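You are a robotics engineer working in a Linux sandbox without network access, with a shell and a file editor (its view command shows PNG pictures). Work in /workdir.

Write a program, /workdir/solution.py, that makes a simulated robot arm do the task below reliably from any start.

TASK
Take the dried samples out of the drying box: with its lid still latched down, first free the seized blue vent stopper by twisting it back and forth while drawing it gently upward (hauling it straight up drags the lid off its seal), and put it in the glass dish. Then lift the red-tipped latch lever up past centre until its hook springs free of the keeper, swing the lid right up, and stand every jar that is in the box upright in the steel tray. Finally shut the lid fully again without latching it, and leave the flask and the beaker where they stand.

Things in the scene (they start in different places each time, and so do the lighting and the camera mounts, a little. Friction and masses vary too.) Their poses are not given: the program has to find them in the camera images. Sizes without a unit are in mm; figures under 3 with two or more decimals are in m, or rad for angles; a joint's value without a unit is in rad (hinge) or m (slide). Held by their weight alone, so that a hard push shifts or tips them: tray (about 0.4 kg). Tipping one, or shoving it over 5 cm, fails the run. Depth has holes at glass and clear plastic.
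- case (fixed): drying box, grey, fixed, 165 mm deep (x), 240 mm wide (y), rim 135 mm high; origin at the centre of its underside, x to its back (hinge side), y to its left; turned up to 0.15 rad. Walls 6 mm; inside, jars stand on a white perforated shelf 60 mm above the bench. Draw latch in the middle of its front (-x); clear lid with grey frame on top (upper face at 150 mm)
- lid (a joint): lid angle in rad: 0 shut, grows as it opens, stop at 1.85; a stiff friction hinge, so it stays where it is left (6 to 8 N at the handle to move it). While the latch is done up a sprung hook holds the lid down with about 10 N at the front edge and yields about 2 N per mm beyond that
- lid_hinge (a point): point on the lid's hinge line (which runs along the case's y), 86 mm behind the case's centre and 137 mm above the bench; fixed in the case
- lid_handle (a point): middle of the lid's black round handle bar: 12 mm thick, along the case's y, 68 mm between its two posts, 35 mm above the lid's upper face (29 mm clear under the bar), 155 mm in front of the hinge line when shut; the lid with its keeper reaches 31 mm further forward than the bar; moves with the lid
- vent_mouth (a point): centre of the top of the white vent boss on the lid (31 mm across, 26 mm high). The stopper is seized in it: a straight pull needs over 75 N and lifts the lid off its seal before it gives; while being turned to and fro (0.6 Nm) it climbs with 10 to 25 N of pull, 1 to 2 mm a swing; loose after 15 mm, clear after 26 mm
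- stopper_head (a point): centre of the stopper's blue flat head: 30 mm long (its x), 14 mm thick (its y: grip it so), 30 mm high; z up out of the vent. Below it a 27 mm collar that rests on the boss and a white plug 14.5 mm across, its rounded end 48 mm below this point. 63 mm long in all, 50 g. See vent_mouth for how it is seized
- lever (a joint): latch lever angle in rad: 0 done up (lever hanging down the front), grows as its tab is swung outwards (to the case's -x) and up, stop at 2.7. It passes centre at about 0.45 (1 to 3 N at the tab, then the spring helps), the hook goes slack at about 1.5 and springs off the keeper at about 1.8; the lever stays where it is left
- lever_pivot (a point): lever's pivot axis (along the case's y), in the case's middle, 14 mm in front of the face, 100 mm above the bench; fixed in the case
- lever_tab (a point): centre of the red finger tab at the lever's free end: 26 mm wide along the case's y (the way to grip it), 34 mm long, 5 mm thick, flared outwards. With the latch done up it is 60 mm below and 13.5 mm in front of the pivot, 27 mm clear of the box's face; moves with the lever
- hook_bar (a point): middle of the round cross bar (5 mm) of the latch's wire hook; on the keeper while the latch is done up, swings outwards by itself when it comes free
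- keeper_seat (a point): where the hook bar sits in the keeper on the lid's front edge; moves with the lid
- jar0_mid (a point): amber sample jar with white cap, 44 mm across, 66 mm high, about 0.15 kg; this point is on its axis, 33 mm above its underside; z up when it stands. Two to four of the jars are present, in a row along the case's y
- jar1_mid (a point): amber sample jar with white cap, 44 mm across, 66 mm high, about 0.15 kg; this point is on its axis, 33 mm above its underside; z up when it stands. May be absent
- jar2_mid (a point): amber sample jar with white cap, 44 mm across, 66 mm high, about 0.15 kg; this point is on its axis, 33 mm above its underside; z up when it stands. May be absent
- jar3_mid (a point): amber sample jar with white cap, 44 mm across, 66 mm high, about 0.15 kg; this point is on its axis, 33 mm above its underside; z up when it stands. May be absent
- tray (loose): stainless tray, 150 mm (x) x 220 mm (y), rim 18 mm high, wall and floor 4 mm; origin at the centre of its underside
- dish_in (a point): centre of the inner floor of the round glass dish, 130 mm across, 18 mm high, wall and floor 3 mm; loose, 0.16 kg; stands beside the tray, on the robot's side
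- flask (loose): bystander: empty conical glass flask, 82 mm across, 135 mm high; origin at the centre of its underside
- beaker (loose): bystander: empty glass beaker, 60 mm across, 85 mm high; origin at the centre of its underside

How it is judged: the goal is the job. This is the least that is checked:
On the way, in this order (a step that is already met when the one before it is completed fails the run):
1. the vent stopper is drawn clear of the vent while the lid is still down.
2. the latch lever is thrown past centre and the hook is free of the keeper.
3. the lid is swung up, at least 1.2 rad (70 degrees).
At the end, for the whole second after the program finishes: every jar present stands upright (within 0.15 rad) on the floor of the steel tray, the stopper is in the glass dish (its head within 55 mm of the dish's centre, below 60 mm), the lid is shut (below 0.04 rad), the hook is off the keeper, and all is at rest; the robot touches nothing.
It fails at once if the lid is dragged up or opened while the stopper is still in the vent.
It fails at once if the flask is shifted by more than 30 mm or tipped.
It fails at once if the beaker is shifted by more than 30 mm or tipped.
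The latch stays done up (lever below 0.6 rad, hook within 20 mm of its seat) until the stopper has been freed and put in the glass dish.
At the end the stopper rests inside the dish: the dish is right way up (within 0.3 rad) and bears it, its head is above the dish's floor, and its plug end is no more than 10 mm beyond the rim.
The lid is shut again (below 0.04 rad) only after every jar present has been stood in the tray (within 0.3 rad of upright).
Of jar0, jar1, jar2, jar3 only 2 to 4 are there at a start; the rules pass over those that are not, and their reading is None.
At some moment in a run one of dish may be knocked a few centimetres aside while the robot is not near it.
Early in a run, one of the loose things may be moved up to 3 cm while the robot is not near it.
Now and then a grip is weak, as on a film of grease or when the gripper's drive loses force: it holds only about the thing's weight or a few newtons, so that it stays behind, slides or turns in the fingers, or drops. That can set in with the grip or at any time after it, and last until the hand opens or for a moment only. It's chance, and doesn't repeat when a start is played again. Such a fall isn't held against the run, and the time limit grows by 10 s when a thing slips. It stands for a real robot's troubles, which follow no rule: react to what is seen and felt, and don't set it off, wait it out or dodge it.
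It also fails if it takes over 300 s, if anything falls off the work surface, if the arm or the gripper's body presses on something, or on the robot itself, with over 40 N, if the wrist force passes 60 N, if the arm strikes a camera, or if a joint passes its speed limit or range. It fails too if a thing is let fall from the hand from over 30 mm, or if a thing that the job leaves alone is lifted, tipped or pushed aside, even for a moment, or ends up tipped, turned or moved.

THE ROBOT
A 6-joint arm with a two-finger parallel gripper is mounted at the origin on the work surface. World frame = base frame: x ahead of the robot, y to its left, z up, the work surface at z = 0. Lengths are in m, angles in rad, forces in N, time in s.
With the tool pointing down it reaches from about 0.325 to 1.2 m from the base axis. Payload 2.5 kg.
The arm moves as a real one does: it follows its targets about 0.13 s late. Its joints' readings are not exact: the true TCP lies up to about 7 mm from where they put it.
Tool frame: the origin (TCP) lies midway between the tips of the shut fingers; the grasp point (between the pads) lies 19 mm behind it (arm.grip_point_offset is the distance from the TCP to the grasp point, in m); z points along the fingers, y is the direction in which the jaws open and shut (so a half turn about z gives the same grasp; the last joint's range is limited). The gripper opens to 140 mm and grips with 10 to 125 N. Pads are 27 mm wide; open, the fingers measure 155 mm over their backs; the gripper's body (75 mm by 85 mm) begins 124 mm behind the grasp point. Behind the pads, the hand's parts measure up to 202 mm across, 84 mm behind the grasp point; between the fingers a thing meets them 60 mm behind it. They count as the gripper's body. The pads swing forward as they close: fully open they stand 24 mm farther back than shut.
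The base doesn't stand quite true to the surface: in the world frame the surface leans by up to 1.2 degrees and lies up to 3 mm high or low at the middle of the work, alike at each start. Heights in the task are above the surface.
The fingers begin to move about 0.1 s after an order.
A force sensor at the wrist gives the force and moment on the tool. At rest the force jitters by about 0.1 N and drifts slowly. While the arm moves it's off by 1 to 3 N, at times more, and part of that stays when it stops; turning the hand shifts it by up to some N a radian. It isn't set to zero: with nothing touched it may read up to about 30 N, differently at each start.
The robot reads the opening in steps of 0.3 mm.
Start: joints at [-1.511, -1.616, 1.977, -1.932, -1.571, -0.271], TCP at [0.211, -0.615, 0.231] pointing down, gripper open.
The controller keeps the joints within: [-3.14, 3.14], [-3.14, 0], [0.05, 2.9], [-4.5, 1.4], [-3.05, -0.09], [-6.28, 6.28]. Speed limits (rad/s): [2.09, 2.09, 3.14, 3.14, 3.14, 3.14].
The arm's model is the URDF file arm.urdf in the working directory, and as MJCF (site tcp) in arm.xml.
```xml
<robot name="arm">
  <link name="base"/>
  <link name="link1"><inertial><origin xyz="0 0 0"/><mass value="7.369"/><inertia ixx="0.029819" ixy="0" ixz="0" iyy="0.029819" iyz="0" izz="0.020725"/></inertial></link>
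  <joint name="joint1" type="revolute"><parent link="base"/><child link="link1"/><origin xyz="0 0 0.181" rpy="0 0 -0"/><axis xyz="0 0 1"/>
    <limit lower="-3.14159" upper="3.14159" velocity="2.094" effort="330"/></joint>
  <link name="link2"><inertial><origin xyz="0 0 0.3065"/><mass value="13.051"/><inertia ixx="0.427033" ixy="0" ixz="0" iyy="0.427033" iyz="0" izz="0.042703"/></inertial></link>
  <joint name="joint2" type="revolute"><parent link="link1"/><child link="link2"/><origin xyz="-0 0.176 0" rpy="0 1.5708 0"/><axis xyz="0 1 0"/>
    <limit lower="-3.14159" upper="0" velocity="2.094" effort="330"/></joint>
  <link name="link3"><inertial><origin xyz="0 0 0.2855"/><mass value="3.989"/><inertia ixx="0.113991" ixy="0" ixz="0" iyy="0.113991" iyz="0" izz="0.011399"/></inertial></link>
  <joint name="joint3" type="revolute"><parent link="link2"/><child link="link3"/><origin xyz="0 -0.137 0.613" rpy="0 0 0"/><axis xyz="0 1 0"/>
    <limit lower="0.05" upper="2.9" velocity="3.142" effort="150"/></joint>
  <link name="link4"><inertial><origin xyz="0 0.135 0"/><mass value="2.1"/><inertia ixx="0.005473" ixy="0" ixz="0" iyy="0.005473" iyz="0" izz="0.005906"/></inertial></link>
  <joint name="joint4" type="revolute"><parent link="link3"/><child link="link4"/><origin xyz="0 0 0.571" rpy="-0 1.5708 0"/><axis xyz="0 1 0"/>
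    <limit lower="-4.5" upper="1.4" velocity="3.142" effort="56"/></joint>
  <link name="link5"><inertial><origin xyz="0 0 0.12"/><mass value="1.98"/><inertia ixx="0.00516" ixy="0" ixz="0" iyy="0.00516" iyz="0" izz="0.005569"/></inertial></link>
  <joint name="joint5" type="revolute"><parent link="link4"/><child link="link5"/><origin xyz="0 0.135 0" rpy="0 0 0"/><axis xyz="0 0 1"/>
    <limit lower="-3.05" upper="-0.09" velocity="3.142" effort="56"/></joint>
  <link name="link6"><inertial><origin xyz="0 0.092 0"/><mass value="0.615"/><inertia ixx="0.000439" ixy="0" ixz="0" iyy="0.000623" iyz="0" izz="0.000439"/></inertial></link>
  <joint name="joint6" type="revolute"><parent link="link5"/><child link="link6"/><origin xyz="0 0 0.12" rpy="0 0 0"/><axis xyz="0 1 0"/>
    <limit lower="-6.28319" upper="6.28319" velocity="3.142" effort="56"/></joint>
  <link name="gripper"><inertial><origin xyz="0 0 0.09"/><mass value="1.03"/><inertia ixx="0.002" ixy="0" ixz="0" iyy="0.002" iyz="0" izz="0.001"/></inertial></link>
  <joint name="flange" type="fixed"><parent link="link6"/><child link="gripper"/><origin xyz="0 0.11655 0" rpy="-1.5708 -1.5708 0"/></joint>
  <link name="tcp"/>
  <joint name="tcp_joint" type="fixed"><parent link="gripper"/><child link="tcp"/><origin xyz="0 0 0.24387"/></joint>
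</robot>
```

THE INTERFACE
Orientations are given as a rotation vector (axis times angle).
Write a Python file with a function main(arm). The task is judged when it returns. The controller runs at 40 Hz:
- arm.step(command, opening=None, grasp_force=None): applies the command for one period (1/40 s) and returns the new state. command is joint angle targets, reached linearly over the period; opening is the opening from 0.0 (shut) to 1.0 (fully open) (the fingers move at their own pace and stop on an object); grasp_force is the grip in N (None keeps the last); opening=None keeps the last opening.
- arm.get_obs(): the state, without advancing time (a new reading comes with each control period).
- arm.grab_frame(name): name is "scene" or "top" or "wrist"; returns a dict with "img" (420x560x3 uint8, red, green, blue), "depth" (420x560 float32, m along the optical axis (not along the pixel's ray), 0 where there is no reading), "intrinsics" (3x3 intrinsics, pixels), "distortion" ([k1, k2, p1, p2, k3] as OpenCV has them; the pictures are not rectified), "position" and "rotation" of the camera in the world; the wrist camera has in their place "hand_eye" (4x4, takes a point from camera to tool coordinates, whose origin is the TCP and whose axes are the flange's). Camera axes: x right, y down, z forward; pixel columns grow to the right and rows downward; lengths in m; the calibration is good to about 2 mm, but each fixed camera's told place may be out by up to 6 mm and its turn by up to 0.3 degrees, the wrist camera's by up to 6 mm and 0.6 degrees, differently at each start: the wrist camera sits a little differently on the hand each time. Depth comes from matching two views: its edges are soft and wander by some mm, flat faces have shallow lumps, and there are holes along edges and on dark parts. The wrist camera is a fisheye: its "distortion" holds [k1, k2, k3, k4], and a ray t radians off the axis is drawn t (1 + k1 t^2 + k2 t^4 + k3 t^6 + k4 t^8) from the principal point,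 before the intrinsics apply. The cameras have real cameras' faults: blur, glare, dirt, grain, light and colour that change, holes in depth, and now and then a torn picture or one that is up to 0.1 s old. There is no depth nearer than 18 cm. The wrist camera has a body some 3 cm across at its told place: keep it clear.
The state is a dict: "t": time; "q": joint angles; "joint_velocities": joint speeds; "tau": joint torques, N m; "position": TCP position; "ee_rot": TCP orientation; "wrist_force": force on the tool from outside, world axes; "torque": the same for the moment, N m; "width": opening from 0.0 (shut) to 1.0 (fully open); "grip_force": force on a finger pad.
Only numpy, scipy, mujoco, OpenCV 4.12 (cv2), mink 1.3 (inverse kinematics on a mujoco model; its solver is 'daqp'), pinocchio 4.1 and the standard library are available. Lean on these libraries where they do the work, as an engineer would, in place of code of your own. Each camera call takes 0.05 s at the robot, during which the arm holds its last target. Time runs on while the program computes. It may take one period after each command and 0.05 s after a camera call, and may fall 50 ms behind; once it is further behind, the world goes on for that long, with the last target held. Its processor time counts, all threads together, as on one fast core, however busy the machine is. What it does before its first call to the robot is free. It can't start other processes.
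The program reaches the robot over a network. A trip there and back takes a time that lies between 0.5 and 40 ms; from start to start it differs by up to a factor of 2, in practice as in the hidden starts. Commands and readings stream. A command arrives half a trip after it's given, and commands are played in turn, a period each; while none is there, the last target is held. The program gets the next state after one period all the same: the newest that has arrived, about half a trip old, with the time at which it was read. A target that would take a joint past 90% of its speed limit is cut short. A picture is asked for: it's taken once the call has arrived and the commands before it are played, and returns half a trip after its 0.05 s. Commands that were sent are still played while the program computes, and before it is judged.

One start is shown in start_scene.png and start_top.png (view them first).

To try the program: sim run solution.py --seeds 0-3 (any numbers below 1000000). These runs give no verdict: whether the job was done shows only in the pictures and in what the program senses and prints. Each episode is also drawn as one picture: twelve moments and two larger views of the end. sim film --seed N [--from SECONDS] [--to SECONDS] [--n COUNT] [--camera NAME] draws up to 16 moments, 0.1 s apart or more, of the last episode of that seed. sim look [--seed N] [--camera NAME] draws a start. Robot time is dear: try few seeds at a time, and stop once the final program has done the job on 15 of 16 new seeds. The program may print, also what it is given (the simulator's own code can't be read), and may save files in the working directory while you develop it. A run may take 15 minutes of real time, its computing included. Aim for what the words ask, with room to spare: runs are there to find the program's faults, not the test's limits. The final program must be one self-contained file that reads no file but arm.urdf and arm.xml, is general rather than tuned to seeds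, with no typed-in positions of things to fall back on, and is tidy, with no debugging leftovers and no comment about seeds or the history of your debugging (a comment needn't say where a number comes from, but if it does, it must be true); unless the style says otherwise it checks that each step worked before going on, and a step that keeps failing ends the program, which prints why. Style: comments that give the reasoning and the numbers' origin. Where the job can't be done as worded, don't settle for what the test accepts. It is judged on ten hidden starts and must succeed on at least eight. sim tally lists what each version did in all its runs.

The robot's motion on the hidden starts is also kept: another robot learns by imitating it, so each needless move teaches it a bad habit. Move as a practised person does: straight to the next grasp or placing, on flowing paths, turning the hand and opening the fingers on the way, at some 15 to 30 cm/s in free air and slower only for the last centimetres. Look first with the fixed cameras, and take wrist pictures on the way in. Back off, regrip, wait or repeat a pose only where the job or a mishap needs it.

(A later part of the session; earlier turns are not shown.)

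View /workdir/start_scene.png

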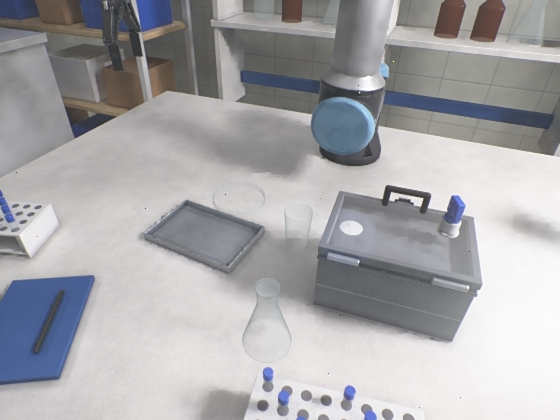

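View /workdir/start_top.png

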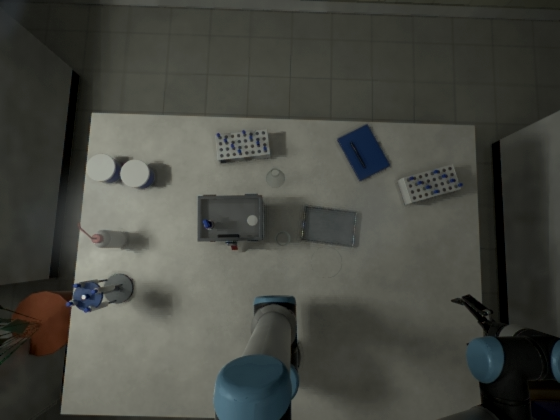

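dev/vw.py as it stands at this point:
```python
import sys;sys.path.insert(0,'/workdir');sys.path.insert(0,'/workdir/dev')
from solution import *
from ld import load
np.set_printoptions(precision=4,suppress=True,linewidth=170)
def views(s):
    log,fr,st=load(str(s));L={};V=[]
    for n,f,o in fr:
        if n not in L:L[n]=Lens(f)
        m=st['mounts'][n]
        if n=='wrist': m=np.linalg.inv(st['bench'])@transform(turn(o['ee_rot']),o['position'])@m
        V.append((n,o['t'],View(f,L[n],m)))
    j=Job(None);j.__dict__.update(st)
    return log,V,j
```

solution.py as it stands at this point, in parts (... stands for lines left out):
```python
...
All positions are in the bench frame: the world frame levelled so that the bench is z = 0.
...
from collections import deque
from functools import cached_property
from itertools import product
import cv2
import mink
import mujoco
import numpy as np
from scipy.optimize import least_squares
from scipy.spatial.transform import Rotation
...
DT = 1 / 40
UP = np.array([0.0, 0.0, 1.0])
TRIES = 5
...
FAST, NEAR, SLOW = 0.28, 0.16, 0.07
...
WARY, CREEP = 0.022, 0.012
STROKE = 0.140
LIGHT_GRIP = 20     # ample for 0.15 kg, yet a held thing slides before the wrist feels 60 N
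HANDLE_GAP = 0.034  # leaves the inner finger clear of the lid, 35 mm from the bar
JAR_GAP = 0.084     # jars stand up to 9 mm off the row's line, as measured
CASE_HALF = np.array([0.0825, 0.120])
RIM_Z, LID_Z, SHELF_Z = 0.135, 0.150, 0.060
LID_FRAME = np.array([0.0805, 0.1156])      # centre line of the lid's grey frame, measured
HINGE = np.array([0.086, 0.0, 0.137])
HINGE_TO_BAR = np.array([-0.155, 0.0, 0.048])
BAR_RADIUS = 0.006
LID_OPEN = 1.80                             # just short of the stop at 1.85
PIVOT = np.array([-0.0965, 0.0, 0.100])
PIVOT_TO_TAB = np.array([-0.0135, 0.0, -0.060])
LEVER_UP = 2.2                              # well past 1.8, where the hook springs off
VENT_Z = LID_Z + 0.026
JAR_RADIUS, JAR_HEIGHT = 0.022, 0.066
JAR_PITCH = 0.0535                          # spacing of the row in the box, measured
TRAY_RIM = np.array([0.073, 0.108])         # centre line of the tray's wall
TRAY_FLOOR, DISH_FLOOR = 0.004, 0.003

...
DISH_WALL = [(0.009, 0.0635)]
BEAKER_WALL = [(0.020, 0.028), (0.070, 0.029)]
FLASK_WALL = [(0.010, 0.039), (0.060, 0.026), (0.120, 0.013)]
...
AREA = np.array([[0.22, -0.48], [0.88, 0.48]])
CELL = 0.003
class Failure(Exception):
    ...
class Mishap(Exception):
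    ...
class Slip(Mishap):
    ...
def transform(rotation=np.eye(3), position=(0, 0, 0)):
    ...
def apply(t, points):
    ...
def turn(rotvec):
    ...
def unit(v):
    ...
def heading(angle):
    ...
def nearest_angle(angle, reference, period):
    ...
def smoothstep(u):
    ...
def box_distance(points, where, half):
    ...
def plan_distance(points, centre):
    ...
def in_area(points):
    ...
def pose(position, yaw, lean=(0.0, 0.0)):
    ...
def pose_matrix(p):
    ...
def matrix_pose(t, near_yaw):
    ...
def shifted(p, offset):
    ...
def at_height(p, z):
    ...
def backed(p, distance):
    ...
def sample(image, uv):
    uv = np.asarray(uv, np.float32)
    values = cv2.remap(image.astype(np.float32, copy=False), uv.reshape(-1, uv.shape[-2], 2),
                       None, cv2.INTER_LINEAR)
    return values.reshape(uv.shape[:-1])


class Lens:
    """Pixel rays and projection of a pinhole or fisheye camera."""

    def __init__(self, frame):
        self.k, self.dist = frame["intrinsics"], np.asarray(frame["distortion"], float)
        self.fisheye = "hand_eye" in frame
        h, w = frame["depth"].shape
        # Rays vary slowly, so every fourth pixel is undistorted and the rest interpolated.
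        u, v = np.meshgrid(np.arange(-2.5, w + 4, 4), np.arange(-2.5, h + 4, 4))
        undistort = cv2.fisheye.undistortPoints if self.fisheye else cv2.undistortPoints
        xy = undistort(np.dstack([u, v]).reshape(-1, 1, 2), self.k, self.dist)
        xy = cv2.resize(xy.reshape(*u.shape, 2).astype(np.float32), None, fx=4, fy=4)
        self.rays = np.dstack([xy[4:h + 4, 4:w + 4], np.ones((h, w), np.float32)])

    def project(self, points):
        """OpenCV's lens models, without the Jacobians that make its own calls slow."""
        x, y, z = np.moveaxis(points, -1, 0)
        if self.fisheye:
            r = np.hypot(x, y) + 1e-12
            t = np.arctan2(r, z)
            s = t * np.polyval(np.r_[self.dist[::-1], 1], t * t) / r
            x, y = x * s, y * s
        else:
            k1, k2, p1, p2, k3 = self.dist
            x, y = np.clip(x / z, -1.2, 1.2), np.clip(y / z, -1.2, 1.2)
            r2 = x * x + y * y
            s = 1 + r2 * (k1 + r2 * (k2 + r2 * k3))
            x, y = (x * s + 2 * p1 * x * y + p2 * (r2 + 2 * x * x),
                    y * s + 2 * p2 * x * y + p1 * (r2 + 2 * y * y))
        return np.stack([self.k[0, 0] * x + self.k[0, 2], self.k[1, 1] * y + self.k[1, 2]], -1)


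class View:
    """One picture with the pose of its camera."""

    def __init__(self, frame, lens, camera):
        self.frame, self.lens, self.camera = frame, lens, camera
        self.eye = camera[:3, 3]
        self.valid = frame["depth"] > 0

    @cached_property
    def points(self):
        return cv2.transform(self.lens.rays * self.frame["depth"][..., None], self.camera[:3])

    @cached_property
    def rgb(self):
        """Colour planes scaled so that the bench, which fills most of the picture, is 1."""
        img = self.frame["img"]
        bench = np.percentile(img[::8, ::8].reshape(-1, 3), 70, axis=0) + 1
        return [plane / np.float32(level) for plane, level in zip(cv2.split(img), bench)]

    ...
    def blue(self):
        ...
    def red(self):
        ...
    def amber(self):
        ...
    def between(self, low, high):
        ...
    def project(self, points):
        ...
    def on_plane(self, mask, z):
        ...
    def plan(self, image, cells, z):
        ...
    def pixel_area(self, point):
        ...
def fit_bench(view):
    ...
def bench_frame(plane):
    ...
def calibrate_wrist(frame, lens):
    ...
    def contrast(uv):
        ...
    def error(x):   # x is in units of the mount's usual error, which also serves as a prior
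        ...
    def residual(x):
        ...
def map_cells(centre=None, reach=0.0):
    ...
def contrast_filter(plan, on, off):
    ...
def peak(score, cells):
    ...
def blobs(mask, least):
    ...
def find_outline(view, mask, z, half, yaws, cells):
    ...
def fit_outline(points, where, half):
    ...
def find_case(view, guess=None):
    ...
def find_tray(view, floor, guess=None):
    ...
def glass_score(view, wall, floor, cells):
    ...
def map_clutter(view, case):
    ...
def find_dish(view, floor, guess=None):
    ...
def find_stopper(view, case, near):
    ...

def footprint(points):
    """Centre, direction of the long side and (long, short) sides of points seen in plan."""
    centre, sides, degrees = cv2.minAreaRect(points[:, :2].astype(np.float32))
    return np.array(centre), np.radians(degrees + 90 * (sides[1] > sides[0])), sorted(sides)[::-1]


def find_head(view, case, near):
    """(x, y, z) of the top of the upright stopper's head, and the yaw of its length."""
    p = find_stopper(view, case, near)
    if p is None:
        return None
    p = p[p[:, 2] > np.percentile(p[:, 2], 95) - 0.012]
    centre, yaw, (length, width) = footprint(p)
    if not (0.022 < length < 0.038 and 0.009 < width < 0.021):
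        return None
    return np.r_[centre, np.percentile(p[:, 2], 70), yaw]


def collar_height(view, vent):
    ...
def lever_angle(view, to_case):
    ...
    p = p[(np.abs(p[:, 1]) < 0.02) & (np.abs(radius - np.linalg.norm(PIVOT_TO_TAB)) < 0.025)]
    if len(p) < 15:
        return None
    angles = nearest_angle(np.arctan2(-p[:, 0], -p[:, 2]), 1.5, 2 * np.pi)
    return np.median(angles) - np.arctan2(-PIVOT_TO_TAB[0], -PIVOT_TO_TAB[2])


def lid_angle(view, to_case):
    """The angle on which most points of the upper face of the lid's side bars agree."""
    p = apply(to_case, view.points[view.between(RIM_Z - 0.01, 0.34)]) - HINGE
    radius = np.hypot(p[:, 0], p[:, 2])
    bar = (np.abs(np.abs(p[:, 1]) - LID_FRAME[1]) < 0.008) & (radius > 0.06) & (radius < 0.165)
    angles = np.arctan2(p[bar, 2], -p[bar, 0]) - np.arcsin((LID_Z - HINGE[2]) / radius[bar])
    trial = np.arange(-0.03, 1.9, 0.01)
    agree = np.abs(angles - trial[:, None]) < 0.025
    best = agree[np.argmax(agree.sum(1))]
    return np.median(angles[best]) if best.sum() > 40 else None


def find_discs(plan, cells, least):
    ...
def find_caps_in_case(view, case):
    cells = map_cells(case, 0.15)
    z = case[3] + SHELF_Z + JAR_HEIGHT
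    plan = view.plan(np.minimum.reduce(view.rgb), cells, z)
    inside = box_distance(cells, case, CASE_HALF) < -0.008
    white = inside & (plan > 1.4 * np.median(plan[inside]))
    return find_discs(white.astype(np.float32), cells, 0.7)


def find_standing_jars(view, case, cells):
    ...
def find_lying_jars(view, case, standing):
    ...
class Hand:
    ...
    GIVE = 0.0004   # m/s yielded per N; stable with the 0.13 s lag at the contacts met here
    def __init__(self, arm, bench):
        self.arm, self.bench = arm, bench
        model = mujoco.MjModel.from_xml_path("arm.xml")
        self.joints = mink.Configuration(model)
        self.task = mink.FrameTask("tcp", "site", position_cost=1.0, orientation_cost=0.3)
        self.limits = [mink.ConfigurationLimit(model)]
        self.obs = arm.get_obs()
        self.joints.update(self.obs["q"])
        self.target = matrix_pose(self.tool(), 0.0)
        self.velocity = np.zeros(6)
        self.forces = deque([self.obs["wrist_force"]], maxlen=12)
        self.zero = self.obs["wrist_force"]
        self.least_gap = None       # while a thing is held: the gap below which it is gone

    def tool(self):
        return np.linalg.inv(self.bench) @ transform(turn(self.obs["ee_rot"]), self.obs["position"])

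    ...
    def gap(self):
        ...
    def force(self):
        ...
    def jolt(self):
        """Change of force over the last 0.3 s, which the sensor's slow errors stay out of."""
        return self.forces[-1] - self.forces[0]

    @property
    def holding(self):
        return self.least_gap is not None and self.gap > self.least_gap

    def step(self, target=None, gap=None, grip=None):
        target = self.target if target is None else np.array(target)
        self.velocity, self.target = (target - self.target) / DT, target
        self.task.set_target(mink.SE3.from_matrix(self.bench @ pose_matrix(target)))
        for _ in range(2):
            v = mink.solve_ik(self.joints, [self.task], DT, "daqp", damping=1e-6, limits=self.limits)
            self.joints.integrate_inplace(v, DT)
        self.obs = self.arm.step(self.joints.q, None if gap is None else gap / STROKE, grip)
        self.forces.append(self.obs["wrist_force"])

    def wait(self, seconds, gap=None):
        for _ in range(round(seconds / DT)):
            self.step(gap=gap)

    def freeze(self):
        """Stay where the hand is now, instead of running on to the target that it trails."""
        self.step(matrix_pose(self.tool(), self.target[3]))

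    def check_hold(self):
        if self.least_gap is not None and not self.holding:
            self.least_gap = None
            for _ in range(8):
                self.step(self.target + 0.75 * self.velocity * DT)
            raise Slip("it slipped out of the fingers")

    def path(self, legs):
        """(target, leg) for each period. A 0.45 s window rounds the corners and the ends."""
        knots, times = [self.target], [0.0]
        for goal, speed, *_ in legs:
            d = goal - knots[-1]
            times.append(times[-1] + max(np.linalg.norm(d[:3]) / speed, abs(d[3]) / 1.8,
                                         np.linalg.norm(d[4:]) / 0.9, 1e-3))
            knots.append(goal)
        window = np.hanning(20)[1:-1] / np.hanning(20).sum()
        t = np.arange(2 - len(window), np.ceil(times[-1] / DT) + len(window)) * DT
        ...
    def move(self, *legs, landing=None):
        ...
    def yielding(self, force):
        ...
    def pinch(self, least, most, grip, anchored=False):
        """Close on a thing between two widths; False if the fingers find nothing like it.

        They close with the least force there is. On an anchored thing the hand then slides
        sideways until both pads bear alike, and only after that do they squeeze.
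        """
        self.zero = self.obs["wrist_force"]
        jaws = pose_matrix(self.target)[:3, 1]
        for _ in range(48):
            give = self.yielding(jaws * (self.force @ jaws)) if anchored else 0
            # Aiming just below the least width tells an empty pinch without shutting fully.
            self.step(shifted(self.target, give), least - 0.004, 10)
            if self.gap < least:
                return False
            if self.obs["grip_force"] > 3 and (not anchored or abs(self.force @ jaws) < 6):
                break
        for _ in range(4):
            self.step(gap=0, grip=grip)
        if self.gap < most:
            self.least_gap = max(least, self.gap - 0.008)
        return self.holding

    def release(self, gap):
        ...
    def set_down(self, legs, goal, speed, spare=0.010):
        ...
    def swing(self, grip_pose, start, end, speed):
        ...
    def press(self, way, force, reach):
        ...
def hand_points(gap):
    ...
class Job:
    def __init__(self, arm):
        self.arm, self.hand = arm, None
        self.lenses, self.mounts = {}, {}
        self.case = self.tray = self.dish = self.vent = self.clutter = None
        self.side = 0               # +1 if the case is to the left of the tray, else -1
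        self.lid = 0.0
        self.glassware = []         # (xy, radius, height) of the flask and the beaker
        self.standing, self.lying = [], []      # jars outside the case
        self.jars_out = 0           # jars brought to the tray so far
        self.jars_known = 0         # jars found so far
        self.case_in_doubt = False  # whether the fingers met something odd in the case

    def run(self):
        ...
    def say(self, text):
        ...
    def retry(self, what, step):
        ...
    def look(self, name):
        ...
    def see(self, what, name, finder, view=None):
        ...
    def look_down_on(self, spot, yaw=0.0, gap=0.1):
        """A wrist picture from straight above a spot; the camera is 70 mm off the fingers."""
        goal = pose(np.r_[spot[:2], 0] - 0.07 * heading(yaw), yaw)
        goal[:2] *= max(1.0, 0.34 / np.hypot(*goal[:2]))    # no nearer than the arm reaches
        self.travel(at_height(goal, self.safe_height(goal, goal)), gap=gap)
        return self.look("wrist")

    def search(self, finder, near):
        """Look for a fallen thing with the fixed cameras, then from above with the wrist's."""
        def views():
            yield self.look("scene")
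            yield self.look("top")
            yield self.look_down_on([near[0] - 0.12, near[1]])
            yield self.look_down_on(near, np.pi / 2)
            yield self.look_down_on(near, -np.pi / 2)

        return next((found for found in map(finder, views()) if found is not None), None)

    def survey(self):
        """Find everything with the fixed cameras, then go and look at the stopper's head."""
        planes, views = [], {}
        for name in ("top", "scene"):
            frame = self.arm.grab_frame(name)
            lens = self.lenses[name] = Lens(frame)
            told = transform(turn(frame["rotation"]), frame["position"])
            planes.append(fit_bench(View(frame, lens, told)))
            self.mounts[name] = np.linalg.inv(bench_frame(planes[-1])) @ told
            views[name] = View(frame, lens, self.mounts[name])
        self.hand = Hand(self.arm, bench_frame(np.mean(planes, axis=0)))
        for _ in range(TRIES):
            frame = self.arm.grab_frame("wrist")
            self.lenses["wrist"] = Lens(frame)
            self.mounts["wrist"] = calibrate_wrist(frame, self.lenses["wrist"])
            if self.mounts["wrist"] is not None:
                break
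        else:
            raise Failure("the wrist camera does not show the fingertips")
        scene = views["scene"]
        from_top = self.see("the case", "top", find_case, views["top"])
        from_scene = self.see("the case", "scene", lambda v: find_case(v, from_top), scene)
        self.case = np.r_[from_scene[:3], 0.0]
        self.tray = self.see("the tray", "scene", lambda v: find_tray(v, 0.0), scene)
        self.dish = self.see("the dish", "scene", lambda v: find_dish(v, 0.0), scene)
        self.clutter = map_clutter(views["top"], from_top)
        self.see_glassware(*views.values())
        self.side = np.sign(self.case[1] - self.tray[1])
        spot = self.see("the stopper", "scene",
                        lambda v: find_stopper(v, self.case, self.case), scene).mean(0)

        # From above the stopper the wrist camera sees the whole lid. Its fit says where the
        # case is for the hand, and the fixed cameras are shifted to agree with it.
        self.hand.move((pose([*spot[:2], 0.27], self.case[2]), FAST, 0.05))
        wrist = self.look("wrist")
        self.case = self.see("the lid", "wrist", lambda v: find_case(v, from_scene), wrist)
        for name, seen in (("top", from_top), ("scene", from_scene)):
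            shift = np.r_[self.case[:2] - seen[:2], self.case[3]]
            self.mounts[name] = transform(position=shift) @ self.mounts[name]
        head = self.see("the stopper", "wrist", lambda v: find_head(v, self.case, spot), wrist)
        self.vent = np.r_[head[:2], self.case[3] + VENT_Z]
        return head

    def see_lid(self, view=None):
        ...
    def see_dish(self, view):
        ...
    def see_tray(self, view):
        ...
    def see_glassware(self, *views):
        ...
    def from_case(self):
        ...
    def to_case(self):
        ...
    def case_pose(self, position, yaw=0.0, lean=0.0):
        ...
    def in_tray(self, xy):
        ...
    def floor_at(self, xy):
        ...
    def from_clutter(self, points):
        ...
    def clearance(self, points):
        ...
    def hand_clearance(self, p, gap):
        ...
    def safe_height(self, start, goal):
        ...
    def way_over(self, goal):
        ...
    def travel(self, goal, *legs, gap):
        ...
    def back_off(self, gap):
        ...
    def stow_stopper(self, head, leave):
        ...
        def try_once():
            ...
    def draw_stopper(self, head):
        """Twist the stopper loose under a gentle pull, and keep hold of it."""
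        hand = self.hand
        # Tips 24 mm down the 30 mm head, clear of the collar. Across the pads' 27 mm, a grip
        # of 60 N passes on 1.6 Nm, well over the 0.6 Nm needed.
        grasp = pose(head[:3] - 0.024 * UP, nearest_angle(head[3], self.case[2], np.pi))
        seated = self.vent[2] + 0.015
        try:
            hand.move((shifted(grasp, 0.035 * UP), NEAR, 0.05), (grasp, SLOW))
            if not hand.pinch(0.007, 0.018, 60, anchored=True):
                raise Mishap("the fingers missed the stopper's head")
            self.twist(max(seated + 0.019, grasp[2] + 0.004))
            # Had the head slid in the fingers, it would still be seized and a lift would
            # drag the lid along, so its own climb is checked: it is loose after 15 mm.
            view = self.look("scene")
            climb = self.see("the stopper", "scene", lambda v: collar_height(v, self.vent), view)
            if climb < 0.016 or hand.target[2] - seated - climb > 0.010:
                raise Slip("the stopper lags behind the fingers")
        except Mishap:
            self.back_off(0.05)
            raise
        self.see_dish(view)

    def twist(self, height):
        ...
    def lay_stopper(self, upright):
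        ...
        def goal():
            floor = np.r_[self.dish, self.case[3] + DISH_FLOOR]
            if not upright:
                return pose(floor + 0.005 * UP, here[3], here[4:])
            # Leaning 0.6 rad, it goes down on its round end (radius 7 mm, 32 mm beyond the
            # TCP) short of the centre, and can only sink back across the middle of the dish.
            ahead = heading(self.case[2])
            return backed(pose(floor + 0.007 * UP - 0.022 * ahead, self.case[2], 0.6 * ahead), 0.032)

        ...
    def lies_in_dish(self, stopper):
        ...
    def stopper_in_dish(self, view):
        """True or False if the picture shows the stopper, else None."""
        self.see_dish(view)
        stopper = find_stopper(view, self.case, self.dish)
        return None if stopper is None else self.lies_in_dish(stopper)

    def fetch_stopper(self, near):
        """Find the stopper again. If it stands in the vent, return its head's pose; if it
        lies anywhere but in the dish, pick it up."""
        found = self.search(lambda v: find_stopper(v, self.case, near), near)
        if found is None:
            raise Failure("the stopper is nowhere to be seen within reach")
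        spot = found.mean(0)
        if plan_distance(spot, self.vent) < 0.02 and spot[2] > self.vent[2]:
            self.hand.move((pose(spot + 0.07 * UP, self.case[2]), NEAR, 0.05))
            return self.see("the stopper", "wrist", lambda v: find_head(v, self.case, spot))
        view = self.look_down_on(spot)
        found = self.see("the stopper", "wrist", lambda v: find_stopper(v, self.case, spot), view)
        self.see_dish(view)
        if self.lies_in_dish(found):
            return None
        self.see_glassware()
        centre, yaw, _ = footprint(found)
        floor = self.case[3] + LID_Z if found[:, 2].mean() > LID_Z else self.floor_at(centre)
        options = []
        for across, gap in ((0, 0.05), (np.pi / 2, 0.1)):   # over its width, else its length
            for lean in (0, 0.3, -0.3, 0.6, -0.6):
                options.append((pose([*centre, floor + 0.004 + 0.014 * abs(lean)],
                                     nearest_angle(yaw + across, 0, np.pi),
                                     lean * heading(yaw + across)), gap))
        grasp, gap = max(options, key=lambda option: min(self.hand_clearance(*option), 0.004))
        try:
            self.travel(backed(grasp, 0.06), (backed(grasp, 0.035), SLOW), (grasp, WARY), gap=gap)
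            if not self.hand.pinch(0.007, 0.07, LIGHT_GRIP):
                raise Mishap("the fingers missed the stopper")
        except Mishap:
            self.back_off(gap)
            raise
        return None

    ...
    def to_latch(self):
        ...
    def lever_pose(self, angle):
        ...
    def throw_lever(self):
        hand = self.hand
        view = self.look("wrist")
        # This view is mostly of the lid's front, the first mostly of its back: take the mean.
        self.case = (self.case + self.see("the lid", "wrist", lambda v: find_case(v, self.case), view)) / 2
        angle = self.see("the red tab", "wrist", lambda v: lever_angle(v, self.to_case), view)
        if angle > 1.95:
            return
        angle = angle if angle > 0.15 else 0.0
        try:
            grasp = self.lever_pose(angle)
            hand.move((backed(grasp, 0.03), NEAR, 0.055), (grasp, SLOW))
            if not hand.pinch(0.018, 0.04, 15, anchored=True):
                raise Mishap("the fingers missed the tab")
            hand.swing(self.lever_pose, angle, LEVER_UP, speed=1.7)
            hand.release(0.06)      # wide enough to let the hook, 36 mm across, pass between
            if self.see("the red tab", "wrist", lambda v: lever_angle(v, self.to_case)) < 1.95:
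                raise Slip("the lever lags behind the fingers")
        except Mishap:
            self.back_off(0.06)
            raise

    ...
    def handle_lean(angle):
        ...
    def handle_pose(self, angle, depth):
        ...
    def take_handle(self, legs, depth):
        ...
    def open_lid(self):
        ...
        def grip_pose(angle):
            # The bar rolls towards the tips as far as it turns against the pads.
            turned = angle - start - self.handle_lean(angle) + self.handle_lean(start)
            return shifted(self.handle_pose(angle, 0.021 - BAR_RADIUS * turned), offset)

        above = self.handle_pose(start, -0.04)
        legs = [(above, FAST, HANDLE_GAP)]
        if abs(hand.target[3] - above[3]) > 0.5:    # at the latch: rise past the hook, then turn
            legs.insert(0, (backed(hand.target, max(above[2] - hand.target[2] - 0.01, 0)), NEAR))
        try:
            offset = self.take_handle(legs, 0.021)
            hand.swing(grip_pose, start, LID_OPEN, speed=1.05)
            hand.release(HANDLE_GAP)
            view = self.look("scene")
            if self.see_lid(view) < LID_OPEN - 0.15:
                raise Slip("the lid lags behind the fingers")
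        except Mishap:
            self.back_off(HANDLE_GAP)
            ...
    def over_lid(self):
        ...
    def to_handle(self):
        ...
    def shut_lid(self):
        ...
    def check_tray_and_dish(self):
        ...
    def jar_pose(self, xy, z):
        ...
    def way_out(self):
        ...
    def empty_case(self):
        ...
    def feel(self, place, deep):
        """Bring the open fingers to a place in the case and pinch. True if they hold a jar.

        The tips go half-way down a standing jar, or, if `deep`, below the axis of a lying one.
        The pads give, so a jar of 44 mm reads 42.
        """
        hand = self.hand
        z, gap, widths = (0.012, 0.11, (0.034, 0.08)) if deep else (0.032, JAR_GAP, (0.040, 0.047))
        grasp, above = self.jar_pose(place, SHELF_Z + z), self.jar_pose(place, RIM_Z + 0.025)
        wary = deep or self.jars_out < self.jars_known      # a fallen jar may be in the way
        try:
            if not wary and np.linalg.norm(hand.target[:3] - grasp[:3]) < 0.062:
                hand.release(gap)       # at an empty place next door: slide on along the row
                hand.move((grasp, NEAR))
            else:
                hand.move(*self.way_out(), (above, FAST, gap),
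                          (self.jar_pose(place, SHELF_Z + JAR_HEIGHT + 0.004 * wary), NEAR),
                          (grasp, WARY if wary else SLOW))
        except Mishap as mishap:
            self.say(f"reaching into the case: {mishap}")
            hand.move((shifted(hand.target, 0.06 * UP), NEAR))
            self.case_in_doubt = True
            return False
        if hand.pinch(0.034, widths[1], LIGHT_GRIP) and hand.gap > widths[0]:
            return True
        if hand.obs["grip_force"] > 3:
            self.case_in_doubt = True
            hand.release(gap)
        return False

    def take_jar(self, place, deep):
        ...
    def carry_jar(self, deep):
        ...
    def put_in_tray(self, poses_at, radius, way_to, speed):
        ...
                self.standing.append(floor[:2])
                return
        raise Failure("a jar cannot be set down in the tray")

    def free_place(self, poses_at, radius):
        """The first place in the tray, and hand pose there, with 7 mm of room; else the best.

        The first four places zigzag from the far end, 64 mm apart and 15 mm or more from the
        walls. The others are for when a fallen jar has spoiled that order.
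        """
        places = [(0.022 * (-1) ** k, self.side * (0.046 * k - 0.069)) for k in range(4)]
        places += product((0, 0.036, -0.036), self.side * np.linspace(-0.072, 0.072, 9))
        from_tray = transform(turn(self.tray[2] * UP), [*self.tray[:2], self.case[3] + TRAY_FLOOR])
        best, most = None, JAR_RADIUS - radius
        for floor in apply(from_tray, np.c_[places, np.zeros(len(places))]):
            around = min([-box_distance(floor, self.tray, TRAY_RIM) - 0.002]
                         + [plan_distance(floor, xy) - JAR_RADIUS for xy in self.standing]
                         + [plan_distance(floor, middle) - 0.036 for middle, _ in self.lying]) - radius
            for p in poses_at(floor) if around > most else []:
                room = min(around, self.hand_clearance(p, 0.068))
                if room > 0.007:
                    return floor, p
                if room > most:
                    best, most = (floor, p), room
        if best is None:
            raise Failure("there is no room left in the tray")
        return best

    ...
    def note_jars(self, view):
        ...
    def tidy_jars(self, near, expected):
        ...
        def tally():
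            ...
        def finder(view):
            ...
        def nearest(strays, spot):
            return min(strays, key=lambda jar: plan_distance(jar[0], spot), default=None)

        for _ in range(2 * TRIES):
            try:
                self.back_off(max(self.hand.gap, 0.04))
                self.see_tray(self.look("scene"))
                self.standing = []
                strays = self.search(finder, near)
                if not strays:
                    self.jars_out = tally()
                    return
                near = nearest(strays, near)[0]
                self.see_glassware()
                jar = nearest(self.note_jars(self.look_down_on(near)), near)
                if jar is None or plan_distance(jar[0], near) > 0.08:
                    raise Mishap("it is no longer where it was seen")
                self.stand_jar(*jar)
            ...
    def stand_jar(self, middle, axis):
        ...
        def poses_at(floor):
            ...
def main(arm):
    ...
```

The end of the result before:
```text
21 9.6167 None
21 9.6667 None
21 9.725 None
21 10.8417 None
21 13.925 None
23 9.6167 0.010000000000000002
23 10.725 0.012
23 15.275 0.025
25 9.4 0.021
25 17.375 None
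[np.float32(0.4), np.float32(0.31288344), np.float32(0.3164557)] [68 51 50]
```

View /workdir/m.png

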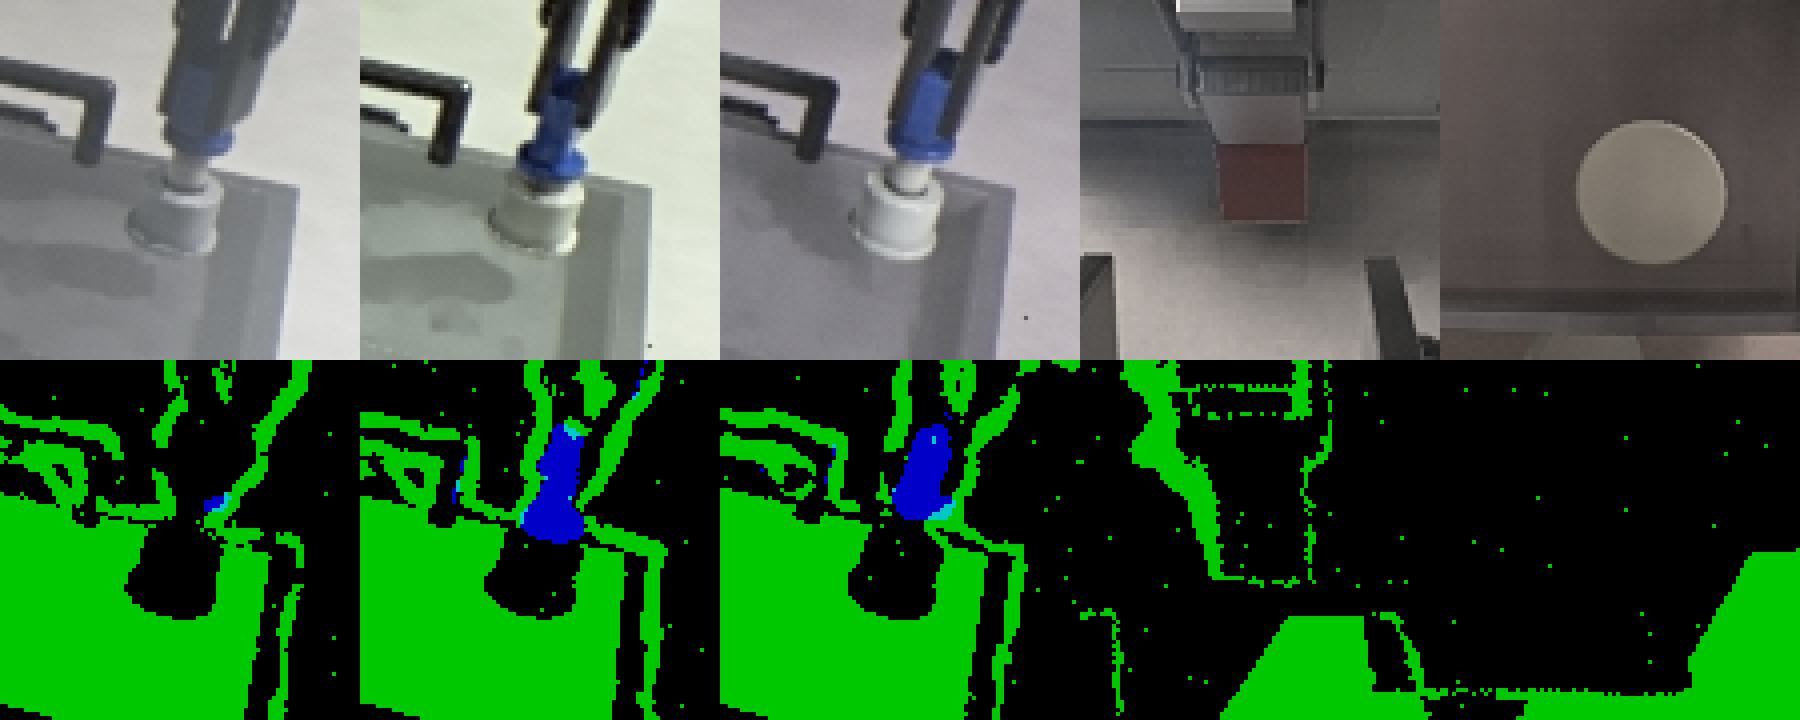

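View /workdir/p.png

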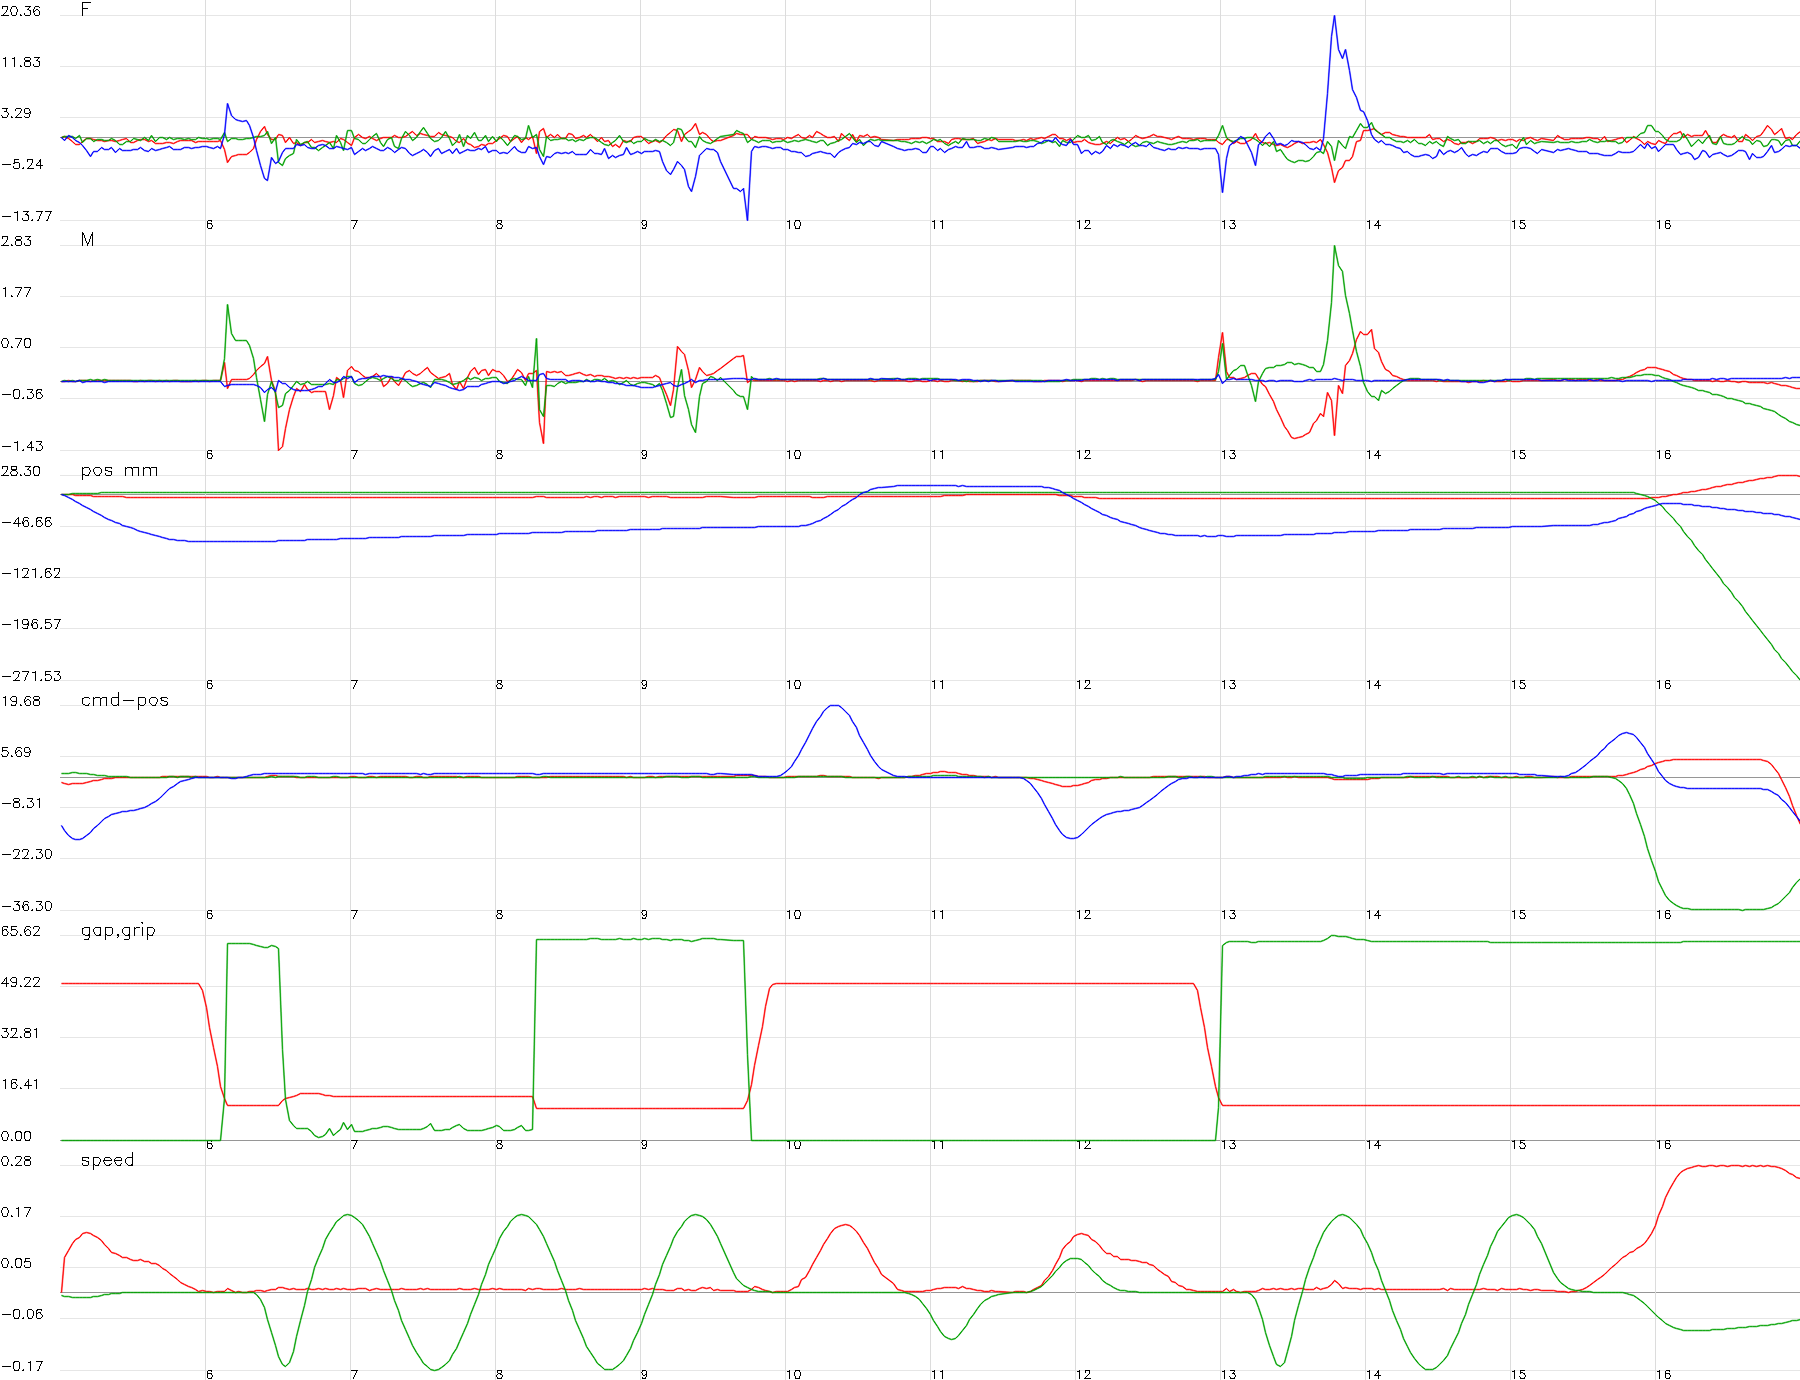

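```bash
cd /workdir; python - <<'E'
s=open('solution.py').read()
def rep(a,b,new):
    global s
    i=s.index(a); j=s.index(b,i); s=s[:i]+new+s[j:]
def sub(a,b):
    global s
    assert a in s,a; s=s.replace(a,b)
rep("    @cached_property\n    def red(","    @cached_property\n    def amber","")
rep("def find_head(","def lid_angle(",'''def head_points(view, case):
    """Points of the stopper standing in the vent: nothing else on the lid tops the handle."""
    p = view.points[view.between(case[3] + 0.198, case[3] + 0.25)]
    p = p[box_distance(p, case, CASE_HALF) < -0.015]
    if len(p) < 15:
        return None
    p = p[plan_distance(p, np.median(p, axis=0)) < 0.024]
    return p if len(p) >= 15 else None


def find_head(view, case):
    """(x, y, z) of the top of the upright stopper's head, and the yaw of its length."""
    p = head_points(view, case)
    if p is None:
        return None
    top = np.percentile(p[:, 2], 75)
    centre, yaw, (length, width) = footprint(p[np.abs(p[:, 2] - top) < 0.005])
    if not (0.022 < length < 0.038 and 0.009 < width < 0.021):
        return None
    return np.r_[centre, top, yaw]


def collar_height(view, vent):
    """How far the stopper's collar is above the vent: where white turns blue, going up.
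    The change is judged against the boss, since a smudge on the lens washes colours out."""
    towards = unit((view.eye - vent) * [1, 1, 0])
    heights = np.arange(-0.012, 0.045, 0.001)
    strip = (vent + 0.0135 * towards + heights[:, None, None] * UP
             + np.linspace(-0.004, 0.004, 5)[:, None] * np.cross(UP, towards))
    r, g, b = (sample(plane, view.project(strip)).mean(1) for plane in view.rgb)
    blueness = 2 * b / (r + g + 1e-3)
    blueness -= np.median(blueness[heights < -0.004])
    full = np.sort(blueness)[-6]
    return heights[np.argmax(blueness > 0.5 * full)] if full > 0.12 else None


def lever_angle(view, to_case):
    """From the points in front of the case that are as far from the pivot as only the tab is."""
    p = apply(to_case, view.points[view.between(0.015, 0.2)]) - PIVOT
    radius = np.hypot(p[:, 0], p[:, 2])
    p = p[(np.abs(p[:, 1]) < 0.011) & (radius > 0.056) & (radius < 0.076) & (p[:, 0] < -0.006)]
    if len(p) < 25:
        return None
    # The tab is flared, so this part of it leads its centre by 0.05 rad (measured).
    return np.median(np.arctan2(-p[:, 0], -p[:, 2])) - np.arctan2(*-PIVOT_TO_TAB[[0, 2]]) - 0.05


''')
sub("plan > 1.4 * np.median","plan > 1.2 * np.median")
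sub('''        spot = self.see("the stopper", "scene",
                        lambda v: find_stopper(v, self.case, self.case), scene).mean(0)''','''        spot = self.see("the stopper", "scene", lambda v: head_points(v, self.case), scene).mean(0)''')
sub("find_head(v, self.case, spot)","find_head(v, self.case)")
rep('            view = self.look("scene")\n            climb','                raise Slip("the stopper lags','''            view = self.look("scene")
            climb = collar_height(view, self.vent)
            if climb is None:
                self.twist(seated + 0.038)      # loose by then, or else out of the fingers
            elif climb < 0.016 or hand.target[2] - seated - climb > 0.010:
''')
sub("        self.see_dish(view)\n\n    def twist","        hand.anchored = False\n        self.see_dish(view)\n\n    def twist")
sub("0.007 * UP - 0.022 * ahead","0.007 * UP - 0.03 * ahead")
sub('''        view = self.look_down_on(spot)
        found = self.see("the stopper", "wrist", lambda v: find_stopper(v, self.case, spot), view)
''','''        view, found = self.look_closely(lambda v: find_stopper(v, self.case, spot), spot)
''')
sub('''    def search(self''','''    def look_closely(self, finder, spot):
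        """(picture, finding) from above a spot, or from beside it if the lens is dirty there."""
        for aside in (0, 0.08, -0.08):
            view = self.look_down_on([spot[0], spot[1] + aside])
            found = finder(view)
            if found is not None:
                return view, found
        raise Mishap("it is no longer where it was seen")

    def search(self''')
rep("                jar = nearest(self.note_jars(self.look_down_on","                self.stand_jar(*jar)",'''                _, jar = self.look_closely(lambda v: nearest(self.note_jars(v), near), near)
''')
rep("        angle = self.see(\"the red tab\"","        try:\n            grasp = self.lever_pose",'''        if self.lever > 0:      # after a mishap it may be anywhere
            self.lever = self.see("the tab", "wrist", lambda v: lever_angle(v, self.to_case), view)
            if self.lever > LEVER_FREE:
                return
        angle = self.lever if self.lever > 0.15 else 0.0
''')
rep("            hand.swing(self.lever_pose",'                raise Slip("the lever lags','''            self.lever = LEVER_UP
            hand.swing(self.lever_pose, angle, LEVER_UP, speed=1.7)
            hand.release(0.06)      # wide enough to let the hook, 36 mm across, pass between
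            # If the picture fails, the tab was still felt between the pads all the way up.
            seen = lever_angle(self.look("wrist"), self.to_case)
            if seen is not None and seen < LEVER_FREE:
''')
sub("LEVER_UP = 2.2                              # well past 1.8, where the hook springs off","LEVER_FREE, LEVER_UP = 1.95, 2.2            # safely past 1.8, where the hook springs off")
sub("        self.lid = 0.0\n","        self.lever = self.lid = 0.0\n")
sub("places = [(0.022 * (-1) ** k, self.side * (0.046 * k - 0.069)) for k in range(4)]","places = [(0.027 * (-1) ** k, self.side * 0.043 * (k - 1.5)) for k in range(4)]")
sub("64 mm apart and 15 mm or more","69 mm apart and 19 mm or more")
# grip watching
sub("        self.least_gap = None       # while a thing is held: the gap below which it is gone\n","""        self.least_gap = None       # while a thing is held: the gap below which it is gone
        self.anchored = False       # whether it stays where it is if let go
        self.grip = 0.0
        self.pad_forces = deque([0.0], maxlen=3)
""")
sub('''        self.forces.append(self.obs["wrist_force"])
''','''        self.forces.append(self.obs["wrist_force"])
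        self.pad_forces.append(self.obs["grip_force"])
''')
sub('''    def step(self, target''','''    @property
    def slack(self):
        return max(self.pad_forces) < 0.4 * self.grip

    def step(self, target''')
rep("    def check_hold(","    def path(",'''    def check_hold(self):
        """Brake and give up if the thing is gone. A grip that goes slack on an anchored thing
        counts too, since that can safely be let go and taken afresh."""
        if self.least_gap is None or (self.holding and not (self.anchored and self.slack)):
            return
        why = "the grip went slack" if self.holding else "it slipped out of the fingers"
        self.least_gap = None
        for _ in range(8):
            self.step(self.target + 0.75 * self.velocity * DT)
        raise Slip(why)

''')
sub('''        self.zero = self.obs["wrist_force"]
        jaws =''','''        self.zero, self.anchored, self.grip = self.obs["wrist_force"], anchored, grip
        jaws =''')
sub('''        if hand.pinch(0.034, widths[1], LIGHT_GRIP) and hand.gap > widths[0]:
            return True
        if hand.obs["grip_force"] > 3:''','''        held = hand.pinch(0.034, widths[1], LIGHT_GRIP)
        if held and hand.slack:         # better to take it afresh than to drop it on the way
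            hand.release(gap)
            held = hand.pinch(0.034, widths[1], LIGHT_GRIP)
        if held and hand.gap > widths[0]:
            return True
        if hand.gap > 0.034:''')
open('solution.py','w').write(s)
E
cat > dev/t7.py <<'E'
from vw import *
for s in [5,6,7,8,9,10,11,12,13]+list(range(20,28)):
    try: log,V,j=views(s)
    except Exception as e: print(s,e);continue
    sc=[(t,v) for n,t,v in V if n=='scene'];w=[(t,v) for n,t,v in V if n=='wrist']
    h=find_head(w[1][1],j.case);hp=head_points(sc[0][1],j.case);st=find_stopper(w[1][1],j.case,j.case)
    p=st[st[:,2]>np.percentile(st[:,2],95)-.012];c,y,sz=footprint(p)
    q=head_points(w[1][1],j.case);sz2=footprint(q[abs(q[:,2]-h[2])<.005])[2]
    tt=np.array([l['t'] for l in log]);P=np.array([apply(np.linalg.inv(j.bench),l['position']) for l in log])
    print(s,'head-colour',((h[:2]-c)*1e3).round(1),round(nearest_angle(h[3]-y,0,np.pi),2),round(h[2]-j.case[3],4),np.round(sz2,3),'scene',len(hp),((hp.mean(0)[:2]-c)*1e3).round(),'collar',collar_height(sc[0][1],j.vent).round(3),collar_height(sc[1][1],j.vent),round(P[np.searchsorted(tt,sc[1][0])][2]-j.vent[2]-.015,3),'lever',[None if (a:=lever_angle(v,j.to_case)) is None else round(float(a),2) for t,v in w[3:6]])
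E
python dev/t7.py
```

```text
5 head-colour [-0.2  0.2] 0.0 0.2162 [0.028 0.014] scene 103 [ 3. -0.] collar 0.005 0.027000000000000034 0.022 lever [0.0, 2.1, 2.12]
6 head-colour [ 0.4 -0.2] -0.0 0.2156 [0.03  0.014] scene 119 [4. 1.] collar 0.003 0.02100000000000003 0.019 lever [-0.01, 2.09, 2.1]
7 head-colour [-0.1  0.1] 0.02 0.2166 [0.024 0.014] scene 76 [1. 2.] collar 0.004 0.02300000000000003 0.021 lever [0.01, 2.1, 2.11]
8 head-colour [-0.3  0.1] -0.0 0.2145 [0.028 0.014] scene 90 [ 5. -2.] collar 0.002 0.02200000000000003 0.022 lever [-0.01, 2.08, 2.07]
9 head-colour [-0.2  0.4] 0.03 0.2157 [0.028 0.014] scene 115 [4. 3.] collar 0.003 0.02400000000000003 0.02 lever [-0.01, 2.11, 2.13]
10 head-colour [ 0.  -0.1] 0.03 0.2145 [0.028 0.013] scene 108 [7. 1.] collar 0.002 0.02400000000000003 0.021 lever [-0.01, 2.08, 2.1]
11 head-colour [-0.3  0.3] 0.0 0.2143 [0.029 0.014] scene 113 [ 6. -1.] collar 0.003 0.02400000000000003 0.022 lever [-0.02, 2.09, 2.08]
12 head-colour [-0.   0.3] 0.01 0.2152 [0.03  0.013] scene 110 [1. 1.] collar 0.005 0.026000000000000034 0.022 lever [0.01, 2.1, 2.11]
13 head-colour [-0.1  0. ] -0.02 0.2147 [0.029 0.014] scene 118 [2. 0.] collar 0.004 0.02400000000000003 0.02 lever [None, None, 0.01]
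20 head-colour [-0.1  0.2] 0.01 0.2158 [0.03  0.014] scene 90 [4. 0.] collar 0.005 0.026000000000000034 0.022 lever [0.0, 2.1, 2.1]
21 head-colour [-0.1  0.2] 0.0 0.2139 [0.03  0.014] scene 114 [ 7. -1.] collar 0.007 0.02400000000000003 0.021 lever [None, -0.05, -0.01]
22 head-colour [-0.2 -0. ] 0.0 0.2148 [0.028 0.013] scene 72 [5. 2.] collar 0.002 0.02400000000000003 0.022 lever [-0.01, 2.11, 2.12]
23 head-colour [-0.2  0. ] 0.0 0.2147 [0.028 0.014] scene 94 [ 6. -1.] collar 0.004 0.01100000000000002 0.02 lever [None, -0.01, 2.09]
24 head-colour [-0.1  0.5] -0.02 0.215 [0.029 0.013] scene 95 [2. 0.] collar 0.004 0.025000000000000033 0.021 lever [-0.0, 2.1, 2.11]
25 head-colour [-0.2  0.1] 0.0 0.2143 [0.03  0.014] scene 98 [6. 0.] collar 0.003 0.02200000000000003 0.02 lever [-0.02, 2.09, 2.11]
26 head-colour [-0.1 -0. ] -0.0 0.2152 [0.029 0.014] scene 100 [6. 0.] collar 0.003 0.02200000000000003 0.02 lever [-0.01, -0.01, -0.01]
27 head-colour [-0.5 -0.1] 0.0 0.2148 [0.028 0.014] scene 92 [5. 0.] collar 0.003 0.02400000000000003 0.02 lever [0.0, 2.11, 2.13]
```

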